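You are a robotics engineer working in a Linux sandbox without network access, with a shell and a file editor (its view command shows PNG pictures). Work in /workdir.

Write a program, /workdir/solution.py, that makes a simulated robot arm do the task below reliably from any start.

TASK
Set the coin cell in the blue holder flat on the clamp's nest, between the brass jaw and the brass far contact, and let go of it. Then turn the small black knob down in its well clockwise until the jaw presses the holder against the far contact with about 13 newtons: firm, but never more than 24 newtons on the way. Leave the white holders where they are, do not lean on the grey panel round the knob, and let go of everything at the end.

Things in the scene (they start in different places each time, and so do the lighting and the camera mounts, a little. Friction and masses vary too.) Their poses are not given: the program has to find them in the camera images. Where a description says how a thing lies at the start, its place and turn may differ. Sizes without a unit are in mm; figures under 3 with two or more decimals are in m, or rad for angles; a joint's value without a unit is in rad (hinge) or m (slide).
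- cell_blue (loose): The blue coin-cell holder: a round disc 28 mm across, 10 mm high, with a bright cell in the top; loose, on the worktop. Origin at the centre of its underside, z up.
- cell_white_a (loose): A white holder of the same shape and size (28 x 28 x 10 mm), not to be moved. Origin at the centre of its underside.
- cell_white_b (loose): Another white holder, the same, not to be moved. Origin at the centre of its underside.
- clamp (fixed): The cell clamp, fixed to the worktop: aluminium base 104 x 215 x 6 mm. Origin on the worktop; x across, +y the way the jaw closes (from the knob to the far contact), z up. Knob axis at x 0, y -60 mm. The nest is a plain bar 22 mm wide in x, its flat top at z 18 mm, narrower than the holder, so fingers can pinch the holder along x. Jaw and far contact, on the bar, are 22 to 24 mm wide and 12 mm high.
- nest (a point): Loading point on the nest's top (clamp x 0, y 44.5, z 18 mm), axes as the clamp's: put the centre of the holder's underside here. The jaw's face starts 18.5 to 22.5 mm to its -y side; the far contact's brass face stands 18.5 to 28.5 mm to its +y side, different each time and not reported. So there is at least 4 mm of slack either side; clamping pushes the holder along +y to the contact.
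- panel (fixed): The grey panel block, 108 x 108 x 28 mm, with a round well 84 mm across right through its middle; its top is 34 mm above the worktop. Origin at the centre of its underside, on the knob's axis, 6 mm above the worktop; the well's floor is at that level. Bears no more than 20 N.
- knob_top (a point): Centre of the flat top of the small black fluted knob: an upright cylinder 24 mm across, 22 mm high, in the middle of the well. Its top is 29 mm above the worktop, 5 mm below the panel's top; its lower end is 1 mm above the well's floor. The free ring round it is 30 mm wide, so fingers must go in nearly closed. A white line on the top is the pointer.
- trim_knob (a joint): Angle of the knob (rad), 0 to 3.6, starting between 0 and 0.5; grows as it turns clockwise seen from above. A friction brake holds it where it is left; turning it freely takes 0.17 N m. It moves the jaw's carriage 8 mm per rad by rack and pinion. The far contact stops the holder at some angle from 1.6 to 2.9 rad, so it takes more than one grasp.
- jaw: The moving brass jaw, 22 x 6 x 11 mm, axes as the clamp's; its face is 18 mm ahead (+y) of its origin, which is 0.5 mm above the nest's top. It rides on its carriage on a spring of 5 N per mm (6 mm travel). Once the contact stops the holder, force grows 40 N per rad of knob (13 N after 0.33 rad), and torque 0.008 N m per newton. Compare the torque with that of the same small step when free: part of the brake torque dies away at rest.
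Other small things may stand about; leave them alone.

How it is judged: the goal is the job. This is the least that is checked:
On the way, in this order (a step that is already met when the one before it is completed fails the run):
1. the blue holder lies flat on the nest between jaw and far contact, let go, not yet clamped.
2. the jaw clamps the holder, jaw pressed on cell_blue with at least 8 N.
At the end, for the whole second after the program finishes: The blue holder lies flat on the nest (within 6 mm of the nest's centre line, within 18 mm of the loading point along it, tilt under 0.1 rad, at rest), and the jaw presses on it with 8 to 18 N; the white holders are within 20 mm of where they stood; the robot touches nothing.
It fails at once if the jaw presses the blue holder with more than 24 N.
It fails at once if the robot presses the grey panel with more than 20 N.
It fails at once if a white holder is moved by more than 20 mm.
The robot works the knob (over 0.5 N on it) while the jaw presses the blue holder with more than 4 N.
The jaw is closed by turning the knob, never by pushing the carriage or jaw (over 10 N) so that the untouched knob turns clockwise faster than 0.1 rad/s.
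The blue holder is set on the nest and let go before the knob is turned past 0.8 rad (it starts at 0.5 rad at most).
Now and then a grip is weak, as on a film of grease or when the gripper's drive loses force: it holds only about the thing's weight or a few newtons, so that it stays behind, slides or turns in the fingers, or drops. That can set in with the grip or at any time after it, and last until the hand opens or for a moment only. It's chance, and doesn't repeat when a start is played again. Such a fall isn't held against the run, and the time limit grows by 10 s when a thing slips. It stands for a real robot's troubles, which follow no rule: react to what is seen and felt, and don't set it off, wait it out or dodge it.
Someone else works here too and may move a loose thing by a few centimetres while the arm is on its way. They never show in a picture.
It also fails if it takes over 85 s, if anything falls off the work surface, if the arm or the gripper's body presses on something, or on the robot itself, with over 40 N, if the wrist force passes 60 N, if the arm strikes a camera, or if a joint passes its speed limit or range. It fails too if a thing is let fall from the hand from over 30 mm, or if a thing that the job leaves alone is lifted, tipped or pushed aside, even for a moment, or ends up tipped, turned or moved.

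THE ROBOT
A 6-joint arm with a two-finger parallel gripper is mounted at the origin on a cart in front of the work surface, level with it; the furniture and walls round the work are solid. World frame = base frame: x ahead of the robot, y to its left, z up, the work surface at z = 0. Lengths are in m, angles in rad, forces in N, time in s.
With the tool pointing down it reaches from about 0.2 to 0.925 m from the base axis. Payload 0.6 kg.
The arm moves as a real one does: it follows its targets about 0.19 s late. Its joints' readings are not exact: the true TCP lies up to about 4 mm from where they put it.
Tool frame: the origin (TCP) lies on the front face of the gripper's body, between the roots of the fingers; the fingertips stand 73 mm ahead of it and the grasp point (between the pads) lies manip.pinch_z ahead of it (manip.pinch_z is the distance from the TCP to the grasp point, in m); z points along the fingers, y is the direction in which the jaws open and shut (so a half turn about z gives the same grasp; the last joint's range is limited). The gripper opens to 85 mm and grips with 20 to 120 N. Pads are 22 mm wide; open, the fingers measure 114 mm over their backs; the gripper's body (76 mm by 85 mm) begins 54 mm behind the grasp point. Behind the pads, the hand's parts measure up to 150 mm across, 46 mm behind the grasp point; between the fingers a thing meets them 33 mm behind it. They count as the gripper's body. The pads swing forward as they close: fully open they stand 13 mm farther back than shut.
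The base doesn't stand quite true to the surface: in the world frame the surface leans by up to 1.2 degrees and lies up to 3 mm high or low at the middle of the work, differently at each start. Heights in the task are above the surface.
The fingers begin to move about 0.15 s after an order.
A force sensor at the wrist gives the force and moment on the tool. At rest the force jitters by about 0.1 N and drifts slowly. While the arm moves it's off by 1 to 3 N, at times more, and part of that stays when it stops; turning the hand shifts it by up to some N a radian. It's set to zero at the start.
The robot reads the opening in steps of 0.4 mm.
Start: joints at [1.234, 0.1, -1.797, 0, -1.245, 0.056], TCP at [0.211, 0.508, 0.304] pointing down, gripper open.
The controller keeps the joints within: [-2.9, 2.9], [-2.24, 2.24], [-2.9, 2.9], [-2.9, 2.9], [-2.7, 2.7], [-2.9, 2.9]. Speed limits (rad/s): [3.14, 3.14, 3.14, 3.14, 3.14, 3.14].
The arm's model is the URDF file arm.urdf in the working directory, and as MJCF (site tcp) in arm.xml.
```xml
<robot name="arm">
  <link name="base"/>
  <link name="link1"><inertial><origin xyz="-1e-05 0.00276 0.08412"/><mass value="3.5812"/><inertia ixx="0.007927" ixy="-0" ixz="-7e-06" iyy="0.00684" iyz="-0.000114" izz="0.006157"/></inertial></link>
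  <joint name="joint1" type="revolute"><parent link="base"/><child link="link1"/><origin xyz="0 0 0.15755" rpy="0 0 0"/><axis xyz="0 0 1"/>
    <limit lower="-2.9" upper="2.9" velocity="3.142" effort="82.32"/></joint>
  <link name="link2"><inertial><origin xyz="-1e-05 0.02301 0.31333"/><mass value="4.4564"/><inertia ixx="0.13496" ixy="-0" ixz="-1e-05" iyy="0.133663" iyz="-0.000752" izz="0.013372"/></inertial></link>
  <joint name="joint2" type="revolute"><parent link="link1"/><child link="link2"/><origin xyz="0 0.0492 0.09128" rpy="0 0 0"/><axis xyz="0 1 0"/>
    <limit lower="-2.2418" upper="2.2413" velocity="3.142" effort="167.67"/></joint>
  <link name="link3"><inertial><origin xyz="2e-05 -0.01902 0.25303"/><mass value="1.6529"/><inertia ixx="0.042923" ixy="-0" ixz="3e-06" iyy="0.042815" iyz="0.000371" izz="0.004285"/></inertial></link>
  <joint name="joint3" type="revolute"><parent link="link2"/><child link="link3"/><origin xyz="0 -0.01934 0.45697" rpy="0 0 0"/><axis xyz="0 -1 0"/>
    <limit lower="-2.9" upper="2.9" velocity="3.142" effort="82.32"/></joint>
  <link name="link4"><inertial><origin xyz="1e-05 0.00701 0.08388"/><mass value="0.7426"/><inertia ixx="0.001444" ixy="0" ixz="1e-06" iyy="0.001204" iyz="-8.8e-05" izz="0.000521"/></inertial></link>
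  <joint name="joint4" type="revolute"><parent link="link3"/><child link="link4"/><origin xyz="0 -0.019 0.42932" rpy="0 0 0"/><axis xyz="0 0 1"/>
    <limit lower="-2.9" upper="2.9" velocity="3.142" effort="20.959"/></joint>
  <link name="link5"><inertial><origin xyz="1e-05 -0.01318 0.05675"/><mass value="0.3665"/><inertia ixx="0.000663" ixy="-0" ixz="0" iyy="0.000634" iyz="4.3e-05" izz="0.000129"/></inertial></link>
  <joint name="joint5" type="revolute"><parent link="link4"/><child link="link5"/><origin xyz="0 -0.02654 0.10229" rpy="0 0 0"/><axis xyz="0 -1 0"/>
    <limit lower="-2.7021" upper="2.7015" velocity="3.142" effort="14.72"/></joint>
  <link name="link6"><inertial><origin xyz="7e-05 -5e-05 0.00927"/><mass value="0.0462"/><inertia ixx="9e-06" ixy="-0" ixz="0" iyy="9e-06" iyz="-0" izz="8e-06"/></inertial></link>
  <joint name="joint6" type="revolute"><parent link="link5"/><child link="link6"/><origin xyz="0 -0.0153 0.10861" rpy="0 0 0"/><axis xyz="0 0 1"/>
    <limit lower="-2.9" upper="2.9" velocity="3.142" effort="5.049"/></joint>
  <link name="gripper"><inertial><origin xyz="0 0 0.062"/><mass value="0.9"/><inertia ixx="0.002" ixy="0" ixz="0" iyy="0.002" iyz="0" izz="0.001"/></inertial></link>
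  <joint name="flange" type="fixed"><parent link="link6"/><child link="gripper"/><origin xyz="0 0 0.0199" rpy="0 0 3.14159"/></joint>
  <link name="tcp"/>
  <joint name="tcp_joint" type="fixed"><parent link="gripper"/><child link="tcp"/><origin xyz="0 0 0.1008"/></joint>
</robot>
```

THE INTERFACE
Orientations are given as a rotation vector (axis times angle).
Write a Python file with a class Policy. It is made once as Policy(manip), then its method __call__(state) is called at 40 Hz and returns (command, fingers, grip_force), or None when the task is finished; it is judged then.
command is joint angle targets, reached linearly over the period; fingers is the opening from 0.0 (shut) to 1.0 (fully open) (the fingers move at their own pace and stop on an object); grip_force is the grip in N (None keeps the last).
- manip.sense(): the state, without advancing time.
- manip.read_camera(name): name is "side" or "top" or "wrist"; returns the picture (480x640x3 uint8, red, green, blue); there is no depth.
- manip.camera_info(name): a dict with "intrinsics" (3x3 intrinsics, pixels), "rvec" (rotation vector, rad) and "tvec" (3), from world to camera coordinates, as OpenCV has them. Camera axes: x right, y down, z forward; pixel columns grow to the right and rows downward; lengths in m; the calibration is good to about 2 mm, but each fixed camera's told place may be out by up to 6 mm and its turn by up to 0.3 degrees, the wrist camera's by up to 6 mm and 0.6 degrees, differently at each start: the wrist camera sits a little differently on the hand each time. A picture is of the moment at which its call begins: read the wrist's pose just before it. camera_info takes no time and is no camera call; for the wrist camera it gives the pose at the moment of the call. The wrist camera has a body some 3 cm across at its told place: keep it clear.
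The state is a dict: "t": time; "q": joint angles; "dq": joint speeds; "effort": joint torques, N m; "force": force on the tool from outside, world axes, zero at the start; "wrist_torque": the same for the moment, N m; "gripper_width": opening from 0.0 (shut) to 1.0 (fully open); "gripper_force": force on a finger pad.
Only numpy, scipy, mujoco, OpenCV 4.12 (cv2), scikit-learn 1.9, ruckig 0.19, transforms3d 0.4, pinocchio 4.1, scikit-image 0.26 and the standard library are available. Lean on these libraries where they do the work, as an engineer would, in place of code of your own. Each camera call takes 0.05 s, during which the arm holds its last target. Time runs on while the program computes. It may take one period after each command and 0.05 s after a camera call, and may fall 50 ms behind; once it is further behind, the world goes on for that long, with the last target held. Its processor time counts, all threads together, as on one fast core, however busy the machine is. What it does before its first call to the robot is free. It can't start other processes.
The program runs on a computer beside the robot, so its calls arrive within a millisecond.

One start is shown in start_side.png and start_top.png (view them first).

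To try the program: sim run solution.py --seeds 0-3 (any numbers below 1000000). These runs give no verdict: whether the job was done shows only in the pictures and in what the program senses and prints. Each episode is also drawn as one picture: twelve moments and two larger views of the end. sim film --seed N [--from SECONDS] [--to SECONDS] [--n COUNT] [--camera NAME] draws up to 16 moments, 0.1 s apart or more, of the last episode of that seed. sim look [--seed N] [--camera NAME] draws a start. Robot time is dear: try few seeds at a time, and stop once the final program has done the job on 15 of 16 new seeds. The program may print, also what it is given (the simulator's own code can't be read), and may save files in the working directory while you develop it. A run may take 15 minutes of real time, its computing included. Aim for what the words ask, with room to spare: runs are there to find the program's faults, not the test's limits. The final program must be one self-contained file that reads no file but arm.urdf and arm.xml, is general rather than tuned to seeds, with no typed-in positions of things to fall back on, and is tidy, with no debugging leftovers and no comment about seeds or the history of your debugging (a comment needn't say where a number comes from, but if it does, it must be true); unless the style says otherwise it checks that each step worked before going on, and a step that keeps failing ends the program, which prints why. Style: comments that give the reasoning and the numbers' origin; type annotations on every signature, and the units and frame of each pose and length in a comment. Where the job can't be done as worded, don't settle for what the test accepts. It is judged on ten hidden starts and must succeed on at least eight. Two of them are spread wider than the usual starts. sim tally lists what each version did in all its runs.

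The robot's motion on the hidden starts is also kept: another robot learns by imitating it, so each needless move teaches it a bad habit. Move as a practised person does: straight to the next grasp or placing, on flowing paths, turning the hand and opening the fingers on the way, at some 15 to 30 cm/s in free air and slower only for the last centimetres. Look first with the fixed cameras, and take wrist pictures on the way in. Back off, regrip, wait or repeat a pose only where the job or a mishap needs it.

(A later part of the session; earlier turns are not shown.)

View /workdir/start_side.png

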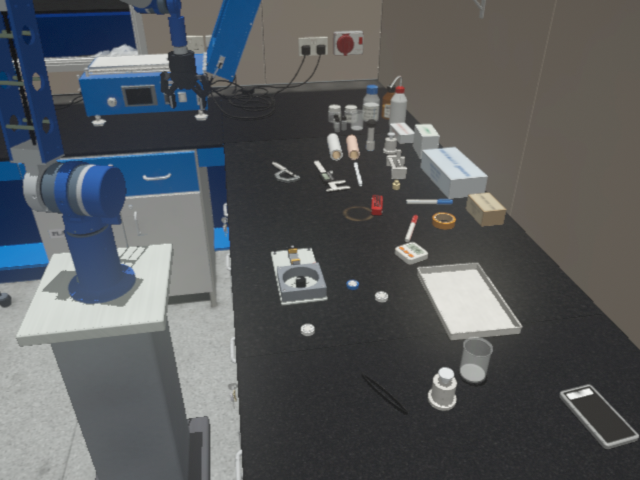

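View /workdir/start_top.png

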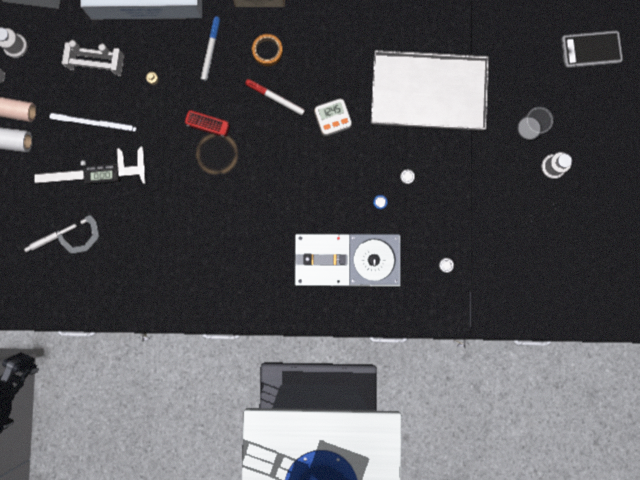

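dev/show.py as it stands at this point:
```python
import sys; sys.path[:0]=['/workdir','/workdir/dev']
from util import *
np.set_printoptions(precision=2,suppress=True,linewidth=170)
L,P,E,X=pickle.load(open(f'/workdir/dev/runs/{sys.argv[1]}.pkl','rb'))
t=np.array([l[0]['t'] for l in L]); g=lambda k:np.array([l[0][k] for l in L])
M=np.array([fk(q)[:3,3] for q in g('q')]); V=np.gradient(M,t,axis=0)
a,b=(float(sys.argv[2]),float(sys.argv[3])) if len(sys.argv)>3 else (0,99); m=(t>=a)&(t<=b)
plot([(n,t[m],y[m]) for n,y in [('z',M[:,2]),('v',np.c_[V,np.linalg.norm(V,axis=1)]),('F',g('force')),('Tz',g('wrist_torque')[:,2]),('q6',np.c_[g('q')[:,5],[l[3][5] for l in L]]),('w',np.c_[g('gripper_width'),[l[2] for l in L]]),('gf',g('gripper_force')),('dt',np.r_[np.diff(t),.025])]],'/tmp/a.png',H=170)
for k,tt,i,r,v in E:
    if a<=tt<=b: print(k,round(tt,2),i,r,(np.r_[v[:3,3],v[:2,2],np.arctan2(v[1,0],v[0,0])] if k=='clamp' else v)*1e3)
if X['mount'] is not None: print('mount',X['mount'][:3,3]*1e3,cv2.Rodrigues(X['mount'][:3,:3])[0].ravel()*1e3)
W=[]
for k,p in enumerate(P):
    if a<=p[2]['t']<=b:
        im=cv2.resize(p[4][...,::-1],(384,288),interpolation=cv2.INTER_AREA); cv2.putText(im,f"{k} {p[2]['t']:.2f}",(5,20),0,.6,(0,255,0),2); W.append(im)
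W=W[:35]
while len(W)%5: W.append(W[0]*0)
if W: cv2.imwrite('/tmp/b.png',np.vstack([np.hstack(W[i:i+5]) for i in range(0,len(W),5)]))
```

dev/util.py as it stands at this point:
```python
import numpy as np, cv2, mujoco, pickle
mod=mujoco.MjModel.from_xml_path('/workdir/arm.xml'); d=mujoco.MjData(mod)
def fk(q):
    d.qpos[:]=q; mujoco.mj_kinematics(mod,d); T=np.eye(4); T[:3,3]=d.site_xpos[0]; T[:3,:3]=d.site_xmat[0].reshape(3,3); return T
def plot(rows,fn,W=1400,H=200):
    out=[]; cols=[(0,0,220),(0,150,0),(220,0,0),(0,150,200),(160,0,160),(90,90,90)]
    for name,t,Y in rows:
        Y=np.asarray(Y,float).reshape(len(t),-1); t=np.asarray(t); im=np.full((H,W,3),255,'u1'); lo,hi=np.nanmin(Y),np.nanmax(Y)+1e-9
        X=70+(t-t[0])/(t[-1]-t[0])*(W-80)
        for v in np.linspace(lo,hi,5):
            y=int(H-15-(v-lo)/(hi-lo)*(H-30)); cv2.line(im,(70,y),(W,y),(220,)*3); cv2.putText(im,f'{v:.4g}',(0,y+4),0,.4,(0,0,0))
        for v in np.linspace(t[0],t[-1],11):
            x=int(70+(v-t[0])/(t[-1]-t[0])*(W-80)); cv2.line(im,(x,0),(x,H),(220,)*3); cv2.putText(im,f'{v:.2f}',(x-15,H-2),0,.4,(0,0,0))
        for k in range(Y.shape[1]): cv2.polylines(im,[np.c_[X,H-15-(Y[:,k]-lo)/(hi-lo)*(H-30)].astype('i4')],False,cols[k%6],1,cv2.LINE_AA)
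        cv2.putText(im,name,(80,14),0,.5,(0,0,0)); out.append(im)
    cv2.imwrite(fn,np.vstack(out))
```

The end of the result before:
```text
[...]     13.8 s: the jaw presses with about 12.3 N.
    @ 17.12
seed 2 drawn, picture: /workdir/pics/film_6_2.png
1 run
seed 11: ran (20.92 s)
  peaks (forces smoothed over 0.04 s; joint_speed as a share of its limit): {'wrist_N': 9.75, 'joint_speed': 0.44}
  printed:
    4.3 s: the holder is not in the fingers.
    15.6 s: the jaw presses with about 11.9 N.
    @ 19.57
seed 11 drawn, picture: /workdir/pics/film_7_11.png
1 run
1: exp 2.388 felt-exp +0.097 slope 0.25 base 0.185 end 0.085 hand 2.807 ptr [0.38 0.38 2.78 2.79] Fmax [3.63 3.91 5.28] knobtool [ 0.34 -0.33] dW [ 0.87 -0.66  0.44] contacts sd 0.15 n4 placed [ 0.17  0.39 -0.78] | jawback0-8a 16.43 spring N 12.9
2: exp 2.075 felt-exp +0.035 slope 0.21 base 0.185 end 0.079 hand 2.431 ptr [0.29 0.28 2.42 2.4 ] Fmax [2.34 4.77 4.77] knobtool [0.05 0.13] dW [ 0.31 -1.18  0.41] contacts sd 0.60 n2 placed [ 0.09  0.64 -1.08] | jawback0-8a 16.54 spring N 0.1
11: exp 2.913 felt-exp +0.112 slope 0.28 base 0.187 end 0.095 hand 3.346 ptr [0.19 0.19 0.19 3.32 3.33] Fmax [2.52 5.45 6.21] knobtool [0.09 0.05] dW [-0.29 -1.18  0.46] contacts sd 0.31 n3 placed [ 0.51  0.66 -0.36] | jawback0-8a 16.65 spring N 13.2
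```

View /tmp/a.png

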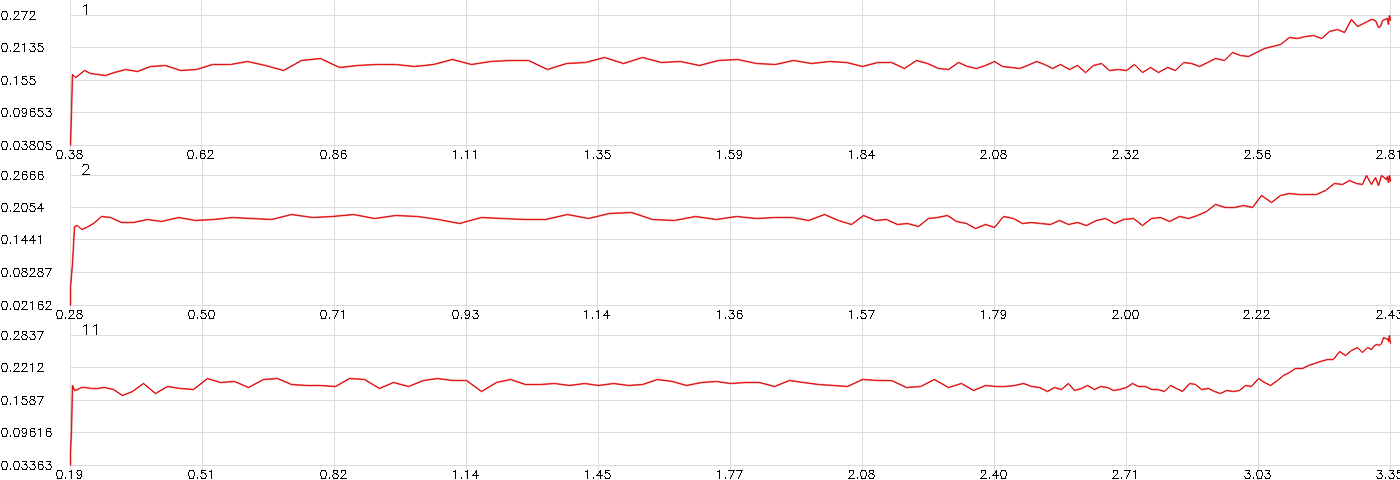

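```bash
cd /workdir; python dev/show.py 2 0 9; python - <<'E'
import pickle,numpy as np,sys; sys.path.append('dev')
from util import fk
for s in (1,2):
  L,P,E,X=pickle.load(open(f'dev/runs/{s}.pkl','rb'))
  for l in L:
    st=l[0]
    if 3.3<st['t']<4.3: print(round(st['t'],3),round(fk(st['q'])[2,3]*1e3,1),round(l[1][2]*1e3,1),l[2],round(st['gripper_width'],3),round(st['gripper_force'],1),st['force'].round(1))
E
```

View /tmp/b.png

```text
clamp 1.5 1 False [ 549.8   113.75    0.      0.     -0.   -292.42]
clamp 1.82 2 False [ 549.8   113.75    0.      0.     -0.   -292.42]
clamp 2.15 3 False [ 549.8   113.75    0.      0.     -0.   -292.42]
holder 2.45 4 True [ 435.73 -134.2    -1.58]
holder 2.67 5 True [ 435.59 -133.57    0.8 ]
holder 2.9 6 True [ 435.41 -133.94   -1.44]
holder 3.12 7 True [ 435.12 -134.11   -2.06]
holder 3.35 8 True [ 434.97 -134.42   -2.74]
holder 4.9 9 True [ 433.55 -133.52   -1.51]
holder 5.12 10 True [ 433.58 -133.53   -1.74]
holder 5.35 11 True [ 433.56 -133.59   -1.96]
holder 5.58 12 True [ 433.47 -133.67   -2.41]
clamp 7.7 13 True [ 545.71  117.22    0.72   -1.19   -5.96 -277.18]
clamp 7.92 14 True [ 546.02  118.25    0.68   -1.88   -9.65 -276.03]
clamp 8.15 15 True [ 545.52  116.47    0.34   -2.13  -11.57 -276.66]
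mount [ 71.1  -13.76 -71.52] [-204.94 -207.58 1557.43]
3.325 80.3 75.1 0.48 0.479 0.0 [-0.   0.3 -0.5]
3.35 78.8 75.1 0.0 0.479 0.0 [-0.3 -0.5 -0.4]
3.375 77.6 75.1 0.0 0.479 0.0 [-0.1  0.1 -0.6]
3.4 76.7 75.1 0.0 0.479 0.0 [ 0.2  0.  -0.1]
3.425 76.1 75.1 0.0 0.479 0.0 [ 0.4  0.4 -0.1]
3.45 75.8 75.1 0.0 0.479 0.0 [-0.1  0.5 -0.1]
3.475 75.6 75.1 0.0 0.479 0.0 [ 0.4  0.1 -0.2]
3.5 75.6 75.1 0.0 0.479 0.0 [ 0.2  0.4 -0.1]
3.525 75.6 75.1 0.0 0.451 0.0 [0.  0.1 0.2]
3.55 75.6 75.1 0.0 0.41 0.0 [ 0.4  0.4 -0. ]
3.575 75.6 75.1 0.0 0.368 0.0 [ 0.4  0.  -0.1]
3.6 75.6 75.1 0.0 0.327 0.0 [ 0.3  0.3 -0.3]
3.625 75.7 149.2 0.0 0.299 20.4 [0.6 0.1 2.5]
3.65 75.7 149.2 0.0 0.299 20.6 [-0.   0.4  4.3]
3.675 75.7 149.2 0.0 0.299 20.6 [-0.1  0.3  4.7]
3.7 75.7 149.2 0.0 0.299 20.6 [-0.1  0.3  4.4]
3.725 75.7 149.2 0.0 0.299 20.6 [-0.   0.4  4.4]
3.75 75.7 149.2 0.0 0.299 20.6 [0.1 0.4 4.3]
3.775 75.7 149.2 0.0 0.299 20.3 [0.8 0.3 1.8]
3.8 75.9 149.2 0.0 0.299 19.7 [1.  0.  1.4]
3.825 76.4 149.2 0.0 0.299 18.0 [0.8 0.  0.8]
3.85 77.1 149.2 0.0 0.299 15.1 [0.8 0.5 0.3]
3.875 78.3 149.2 0.0 0.304 5.5 [ 0.2  0.6 -0.8]
3.9 80.0 149.2 0.0 0.304 1.8 [-0.4  0.3 -0.9]
3.925 82.3 149.2 0.0 0.299 0.0 [-0.6 -0.  -1.7]
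3.95 85.2 149.2 0.0 0.262 0.0 [-0.8 -0.2 -2.3]
3.975 88.7 149.2 0.0 0.212 0.0 [-0.8  0.4 -1.9]
4.0 92.7 141.1 0.48 0.166 0.0 [-0.3  0.4 -1.2]
4.025 97.1 141.1 0.48 0.12 0.0 [-1.   0.3 -0.9]
4.05 101.8 141.1 0.48 0.074 0.0 [ 0.   0.9 -0. ]
4.075 106.2 141.1 0.48 0.023 0.0 [-0.5  0.5  3. ]
4.1 108.6 141.1 0.48 0.005 0.0 [-0.3  0.2  2.9]
4.125 108.8 141.1 0.48 0.0 0.0 [0.5 0.  2. ]
4.15 107.8 141.1 0.48 0.0 0.0 [ 1.  -0.2  1.1]
4.175 106.1 141.1 0.48 0.028 0.0 [1.1 0.1 0.4]
4.2 104.3 141.1 0.48 0.069 0.0 [ 0.6 -0.1 -0.4]
4.225 102.8 141.1 0.48 0.11 0.0 [ 0.3 -0.2 -1.3]
4.25 102.0 141.1 0.48 0.156 0.0 [ 0.  -0.3 -1.5]
4.275 102.0 141.1 0.48 0.198 0.0 [ 0.3  0.2 -1.2]
3.325 105.3 72.9 0.48 0.479 0.0 [ 0.4 -0.7  0.5]
3.35 101.4 72.3 0.48 0.479 0.0 [ 0.8 -0.8  0.6]
3.425 90.6 72.3 0.48 0.479 0.0 [-0.2 -0.2 -0.3]
3.45 87.6 72.3 0.48 0.479 0.0 [-0.4  0.3 -0.5]
3.475 85.1 72.3 0.48 0.479 0.0 [-0.6  0.1 -0.2]
3.5 82.7 72.3 0.48 0.479 0.0 [-0.2  0.1  0.1]
3.525 80.6 72.3 0.48 0.479 0.0 [ 0.3  0.1 -0.2]
3.55 78.7 72.3 0.48 0.479 0.0 [ 0.4 -0.  -0.2]
3.575 77.0 72.3 0.0 0.479 0.0 [ 0.4  0.2 -0. ]
3.6 75.6 72.3 0.0 0.479 0.0 [-0.1 -0.1 -0. ]
3.625 74.6 72.3 0.0 0.479 0.0 [ 0.1 -0.6 -0.4]
3.65 73.9 72.3 0.0 0.479 0.0 [-0.  -0.4 -0.4]
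3.675 73.4 72.3 0.0 0.479 0.0 [-0.3 -0.4  0. ]
3.7 73.1 72.3 0.0 0.479 0.0 [-0.2 -0.2  0. ]
3.725 73.0 72.3 0.0 0.479 0.0 [-0.2 -0.1  0.4]
3.75 73.0 72.3 0.0 0.451 0.0 [-0.1  0.   0.2]
3.775 72.9 72.3 0.0 0.41 0.0 [-0.2  0.1  0. ]
3.8 72.9 72.3 0.0 0.368 0.0 [ 0.2 -0.   0.3]
3.825 72.9 72.3 0.0 0.327 0.0 [ 0.  -0.1  0.2]
3.85 73.0 127.8 0.0 0.295 20.3 [-0.7  0.   5.2]
3.875 73.0 127.8 0.0 0.295 20.3 [-0.4  0.2  5.6]
3.9 73.0 127.8 0.0 0.295 20.3 [-0.6  0.   5.7]
3.925 73.0 127.8 0.0 0.295 20.3 [-0.5  0.1  5.6]
3.95 73.0 127.8 0.0 0.295 20.3 [-0.5  0.1  5.7]
3.975 73.0 127.8 0.0 0.295 20.3 [-0.6  0.   5.7]
4.0 73.0 127.8 0.0 0.295 20.0 [0.1 0.  3.7]
4.025 73.2 127.8 0.0 0.295 19.5 [ 0.5 -0.2  0.7]
4.05 73.6 127.8 0.0 0.295 18.0 [ 1.  -0.5  0.6]
4.075 74.3 127.8 0.0 0.295 15.3 [ 0.9 -0.3  0. ]
4.1 75.5 127.8 0.0 0.304 5.4 [ 0.2 -0.4 -0.5]
4.125 77.2 127.8 0.0 0.304 1.8 [-0.5 -0.4 -0.7]
4.15 79.5 127.8 0.0 0.304 0.0 [-0.8  0.2 -0.6]
4.175 82.3 127.8 0.0 0.276 0.0 [-1.4  0.2 -0.7]
4.2 85.6 127.8 0.0 0.23 0.0 [-0.4  0.1 -0.5]
4.225 89.3 142.5 0.48 0.184 0.0 [ 0.   0.2 -0.5]
4.25 93.3 142.5 0.48 0.138 0.0 [ 0.2  0.1 -0.3]
4.275 97.4 142.5 0.48 0.087 0.0 [0.2 0.2 0.3]
```

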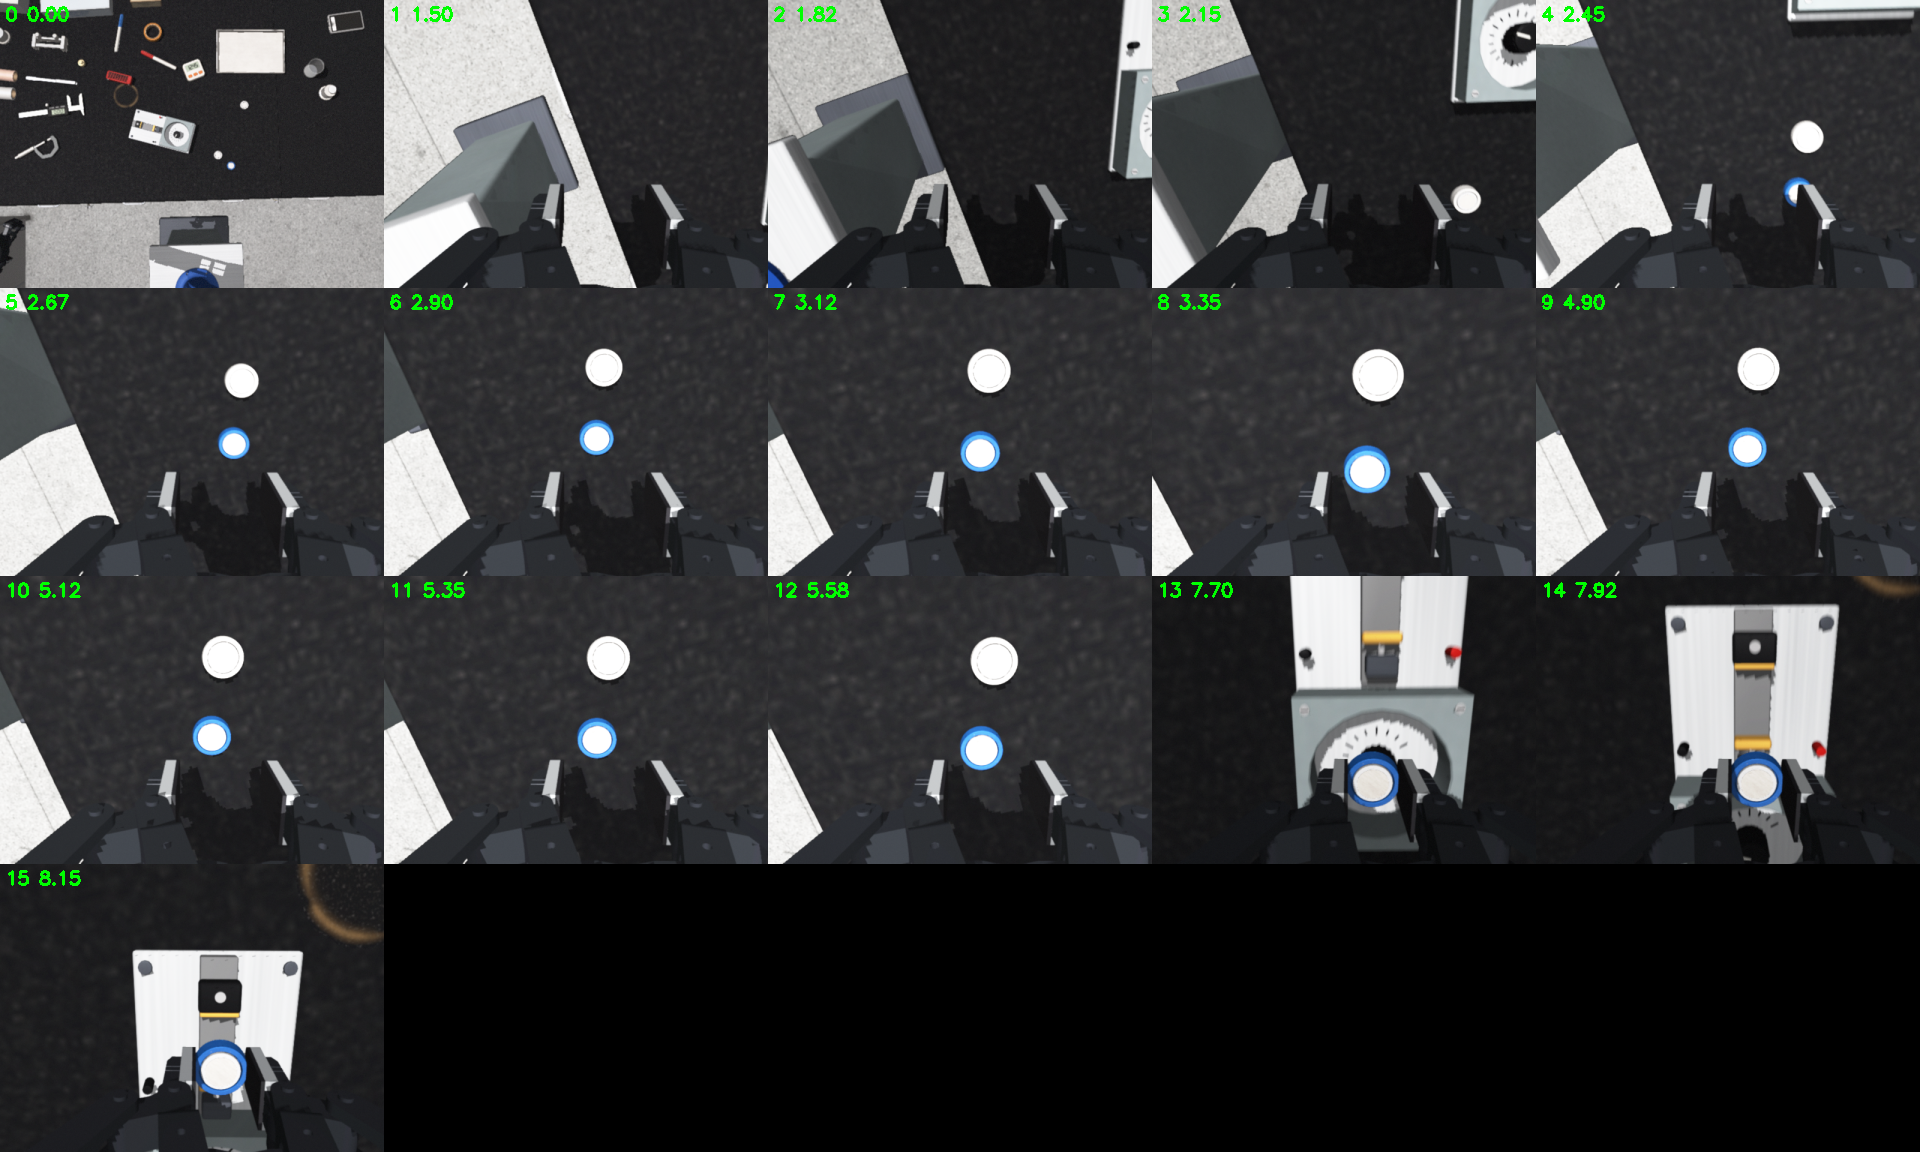

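```bash
cd /workdir; sim tally; python - <<'E'
import pickle,numpy as np,sys; sys.path.append('dev')
from util import fk
for s in (0,1,2,11):
  L,P,E,X=pickle.load(open(f'dev/runs/{s}.pkl','rb'))
  gf=np.array([l[0]['gripper_force'] for l in L])
  for i in np.flatnonzero((gf[1:]>12)&(gf[:-1]<=12))+1:
    if gf[i:i+5].max()>45: continue
    h=[e[4] for e in E if e[0]=='holder' and e[1]<L[i][0]['t']][-1]
    z0=fk(L[i][0]['q'])[2,3]
    print(s,round(L[i][0]['t'],2),'z',round(z0*1e3,1),'holder z',round(h[2]*1e3,1),'dxy',((fk(L[i][0]['q'])[:2,3]-h[:2])*1e3).round(1))
    print('  dz',[round((fk(l[0]['q'])[2,3]-z0)*1e3,1).item() for l in L[i+4:i+18]]); print('  gf',gf[i+4:i+18].round(1).tolist()); print('  w ',[round(l[0]['gripper_width'],3) for l in L[i+4:i+18]]);print('  fz',[l[0]['force'][2].round(1).item() for l in L[i+4:i+18]])
E
sim film --seed 1 --from 3.4 --to 4.3 --n 9 --camera wrist
```

```text
version 1, dev/p0.py: 2 runs, on seeds 0-1; peak wrist force 0 N, highest fall 0 mm, largest shift of a thing to be left alone 0 mm
version 2, dev/p1.py: 1 runs, on seeds 0; peak wrist force 9 N, highest fall 0 mm, largest shift of a thing to be left alone 0 mm
version 3, dev/rec.py: 1 runs, on seeds 0; peak wrist force 9 N, highest fall 0 mm, largest shift of a thing to be left alone 0 mm
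version 4, dev/rec.py: 3 runs, on seeds 1-2,11; peak wrist force 10 N, highest fall 0 mm, largest shift of a thing to be left alone 0 mm
The program as it stands hasn't run.
0 3.65 z 76.7 holder z 1.4 dxy [0.1 0.1]
  dz [0.0, 0.0, 0.1, 0.3, 0.7, 1.5, 2.7, 4.5, 6.8, 9.6, 12.9, 16.5, 20.4, 24.5]
  gf [29.3, 29.3, 29.3, 29.3, 29.3, 29.3, 29.3, 29.4, 29.4, 29.4, 29.4, 29.4, 29.4, 29.4]
  w  [0.295, 0.295, 0.295, 0.295, 0.295, 0.295, 0.295, 0.295, 0.295, 0.295, 0.295, 0.295, 0.295, 0.295]
  fz [4.3, 3.5, -0.1, -0.6, -0.6, -0.9, -1.6, -1.5, -1.3, -1.0, -1.1, -0.6, -0.5, 0.3]
1 3.62 z 75.7 holder z 0.1 dxy [0.3 0.1]
  dz [-0.0, -0.0, 0.0, 0.2, 0.6, 1.4, 2.6, 4.3, 6.6, 9.5, 13.0, 17.0, 21.4, 26.1]
  gf [20.6, 20.6, 20.3, 19.7, 18.0, 15.1, 5.5, 1.8, 0.0, 0.0, 0.0, 0.0, 0.0, 0.0]
  w  [0.299, 0.299, 0.299, 0.299, 0.299, 0.299, 0.304, 0.304, 0.299, 0.262, 0.212, 0.166, 0.12, 0.074]
  fz [4.4, 4.3, 1.8, 1.4, 0.8, 0.3, -0.8, -0.9, -1.7, -2.3, -1.9, -1.2, -0.9, -0.0]
1 5.92 z 75.6 holder z 0.3 dxy [0.2 0.1]
  dz [-0.0, 0.0, 0.1, 0.3, 0.8, 1.6, 2.8, 4.6, 7.0, 9.9, 13.5, 17.6, 22.0, 26.7]
  gf [20.6, 20.4, 20.1, 20.1, 20.1, 20.1, 20.1, 20.1, 20.1, 20.1, 20.1, 20.1, 20.1, 20.1]
  w  [0.295, 0.295, 0.295, 0.295, 0.295, 0.295, 0.295, 0.295, 0.295, 0.295, 0.295, 0.295, 0.295, 0.295]
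  fz [3.4, 2.2, -0.0, -0.3, -0.8, -1.0, -1.0, -1.0, -0.9, -0.6, -0.6, -1.4, -1.4, -1.2]
2 3.85 z 73.0 holder z -2.7 dxy [ 0.3 -0.1]
  dz [-0.0, -0.0, 0.0, 0.2, 0.6, 1.3, 2.5, 4.2, 6.5, 9.3, 12.6, 16.3, 20.3, 24.4]
  gf [20.3, 20.3, 20.0, 19.5, 18.0, 15.3, 5.4, 1.8, 0.0, 0.0, 0.0, 0.0, 0.0, 0.0]
  w  [0.295, 0.295, 0.295, 0.295, 0.295, 0.295, 0.304, 0.304, 0.304, 0.276, 0.23, 0.184, 0.138, 0.087]
  fz [5.7, 5.7, 3.7, 0.7, 0.6, 0.0, -0.5, -0.7, -0.6, -0.7, -0.5, -0.5, -0.3, 0.3]
2 6.2 z 72.9 holder z -2.4 dxy [0.2 0. ]
  dz [0.0, 0.0, 0.1, 0.3, 0.8, 1.6, 2.8, 4.6, 6.9, 9.8, 13.1, 16.9, 20.8, 24.9]
  gf [20.5, 20.3, 19.9, 19.9, 19.9, 19.9, 19.9, 19.9, 19.9, 19.9, 19.9, 19.9, 19.9, 19.9]
  w  [0.295, 0.295, 0.295, 0.295, 0.295, 0.295, 0.295, 0.295, 0.295, 0.295, 0.295, 0.295, 0.295, 0.295]
  fz [4.5, 3.2, -0.2, -0.6, -0.6, -1.0, -0.4, -0.7, -1.2, -1.4, -1.2, -1.5, -0.9, -0.3]
11 4.03 z 76.1 holder z 0.5 dxy [0.3 0.3]
  dz [-0.0, -0.0, 0.0, 0.1, 0.6, 1.3, 2.5, 4.2, 6.5, 9.4, 12.9, 17.0, 21.1, 23.6]
  gf [19.8, 19.7, 19.5, 19.6, 18.0, 15.1, 10.5, 0.0, 0.0, 0.0, 0.0, 0.0, 0.0, 0.0]
  w  [0.295, 0.295, 0.295, 0.295, 0.29, 0.29, 0.29, 0.281, 0.235, 0.189, 0.143, 0.092, 0.046, 0.009]
  fz [4.6, 4.2, 2.2, -0.9, 0.7, -0.4, -1.1, -1.8, -1.9, -1.2, -0.9, -0.4, 2.4, 3.0]
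11 6.35 z 76.4 holder z 1.2 dxy [ 0.  -0.4]
  dz [-0.0, 0.0, 0.1, 0.3, 0.7, 1.5, 2.8, 4.5, 6.9, 9.8, 13.4, 17.5, 22.1, 26.9]
  gf [19.8, 19.7, 19.6, 19.6, 19.6, 19.6, 19.6, 19.6, 19.6, 19.6, 19.6, 19.6, 19.6, 19.6]
  w  [0.29, 0.29, 0.29, 0.29, 0.29, 0.29, 0.29, 0.29, 0.29, 0.29, 0.29, 0.29, 0.29, 0.29]
  fz [4.1, 2.5, -0.2, -0.7, -0.4, -0.9, -1.0, -1.4, -1.3, -1.7, -1.9, -1.1, 0.1, -0.7]
picture: /workdir/pics/part_0_1.png
```

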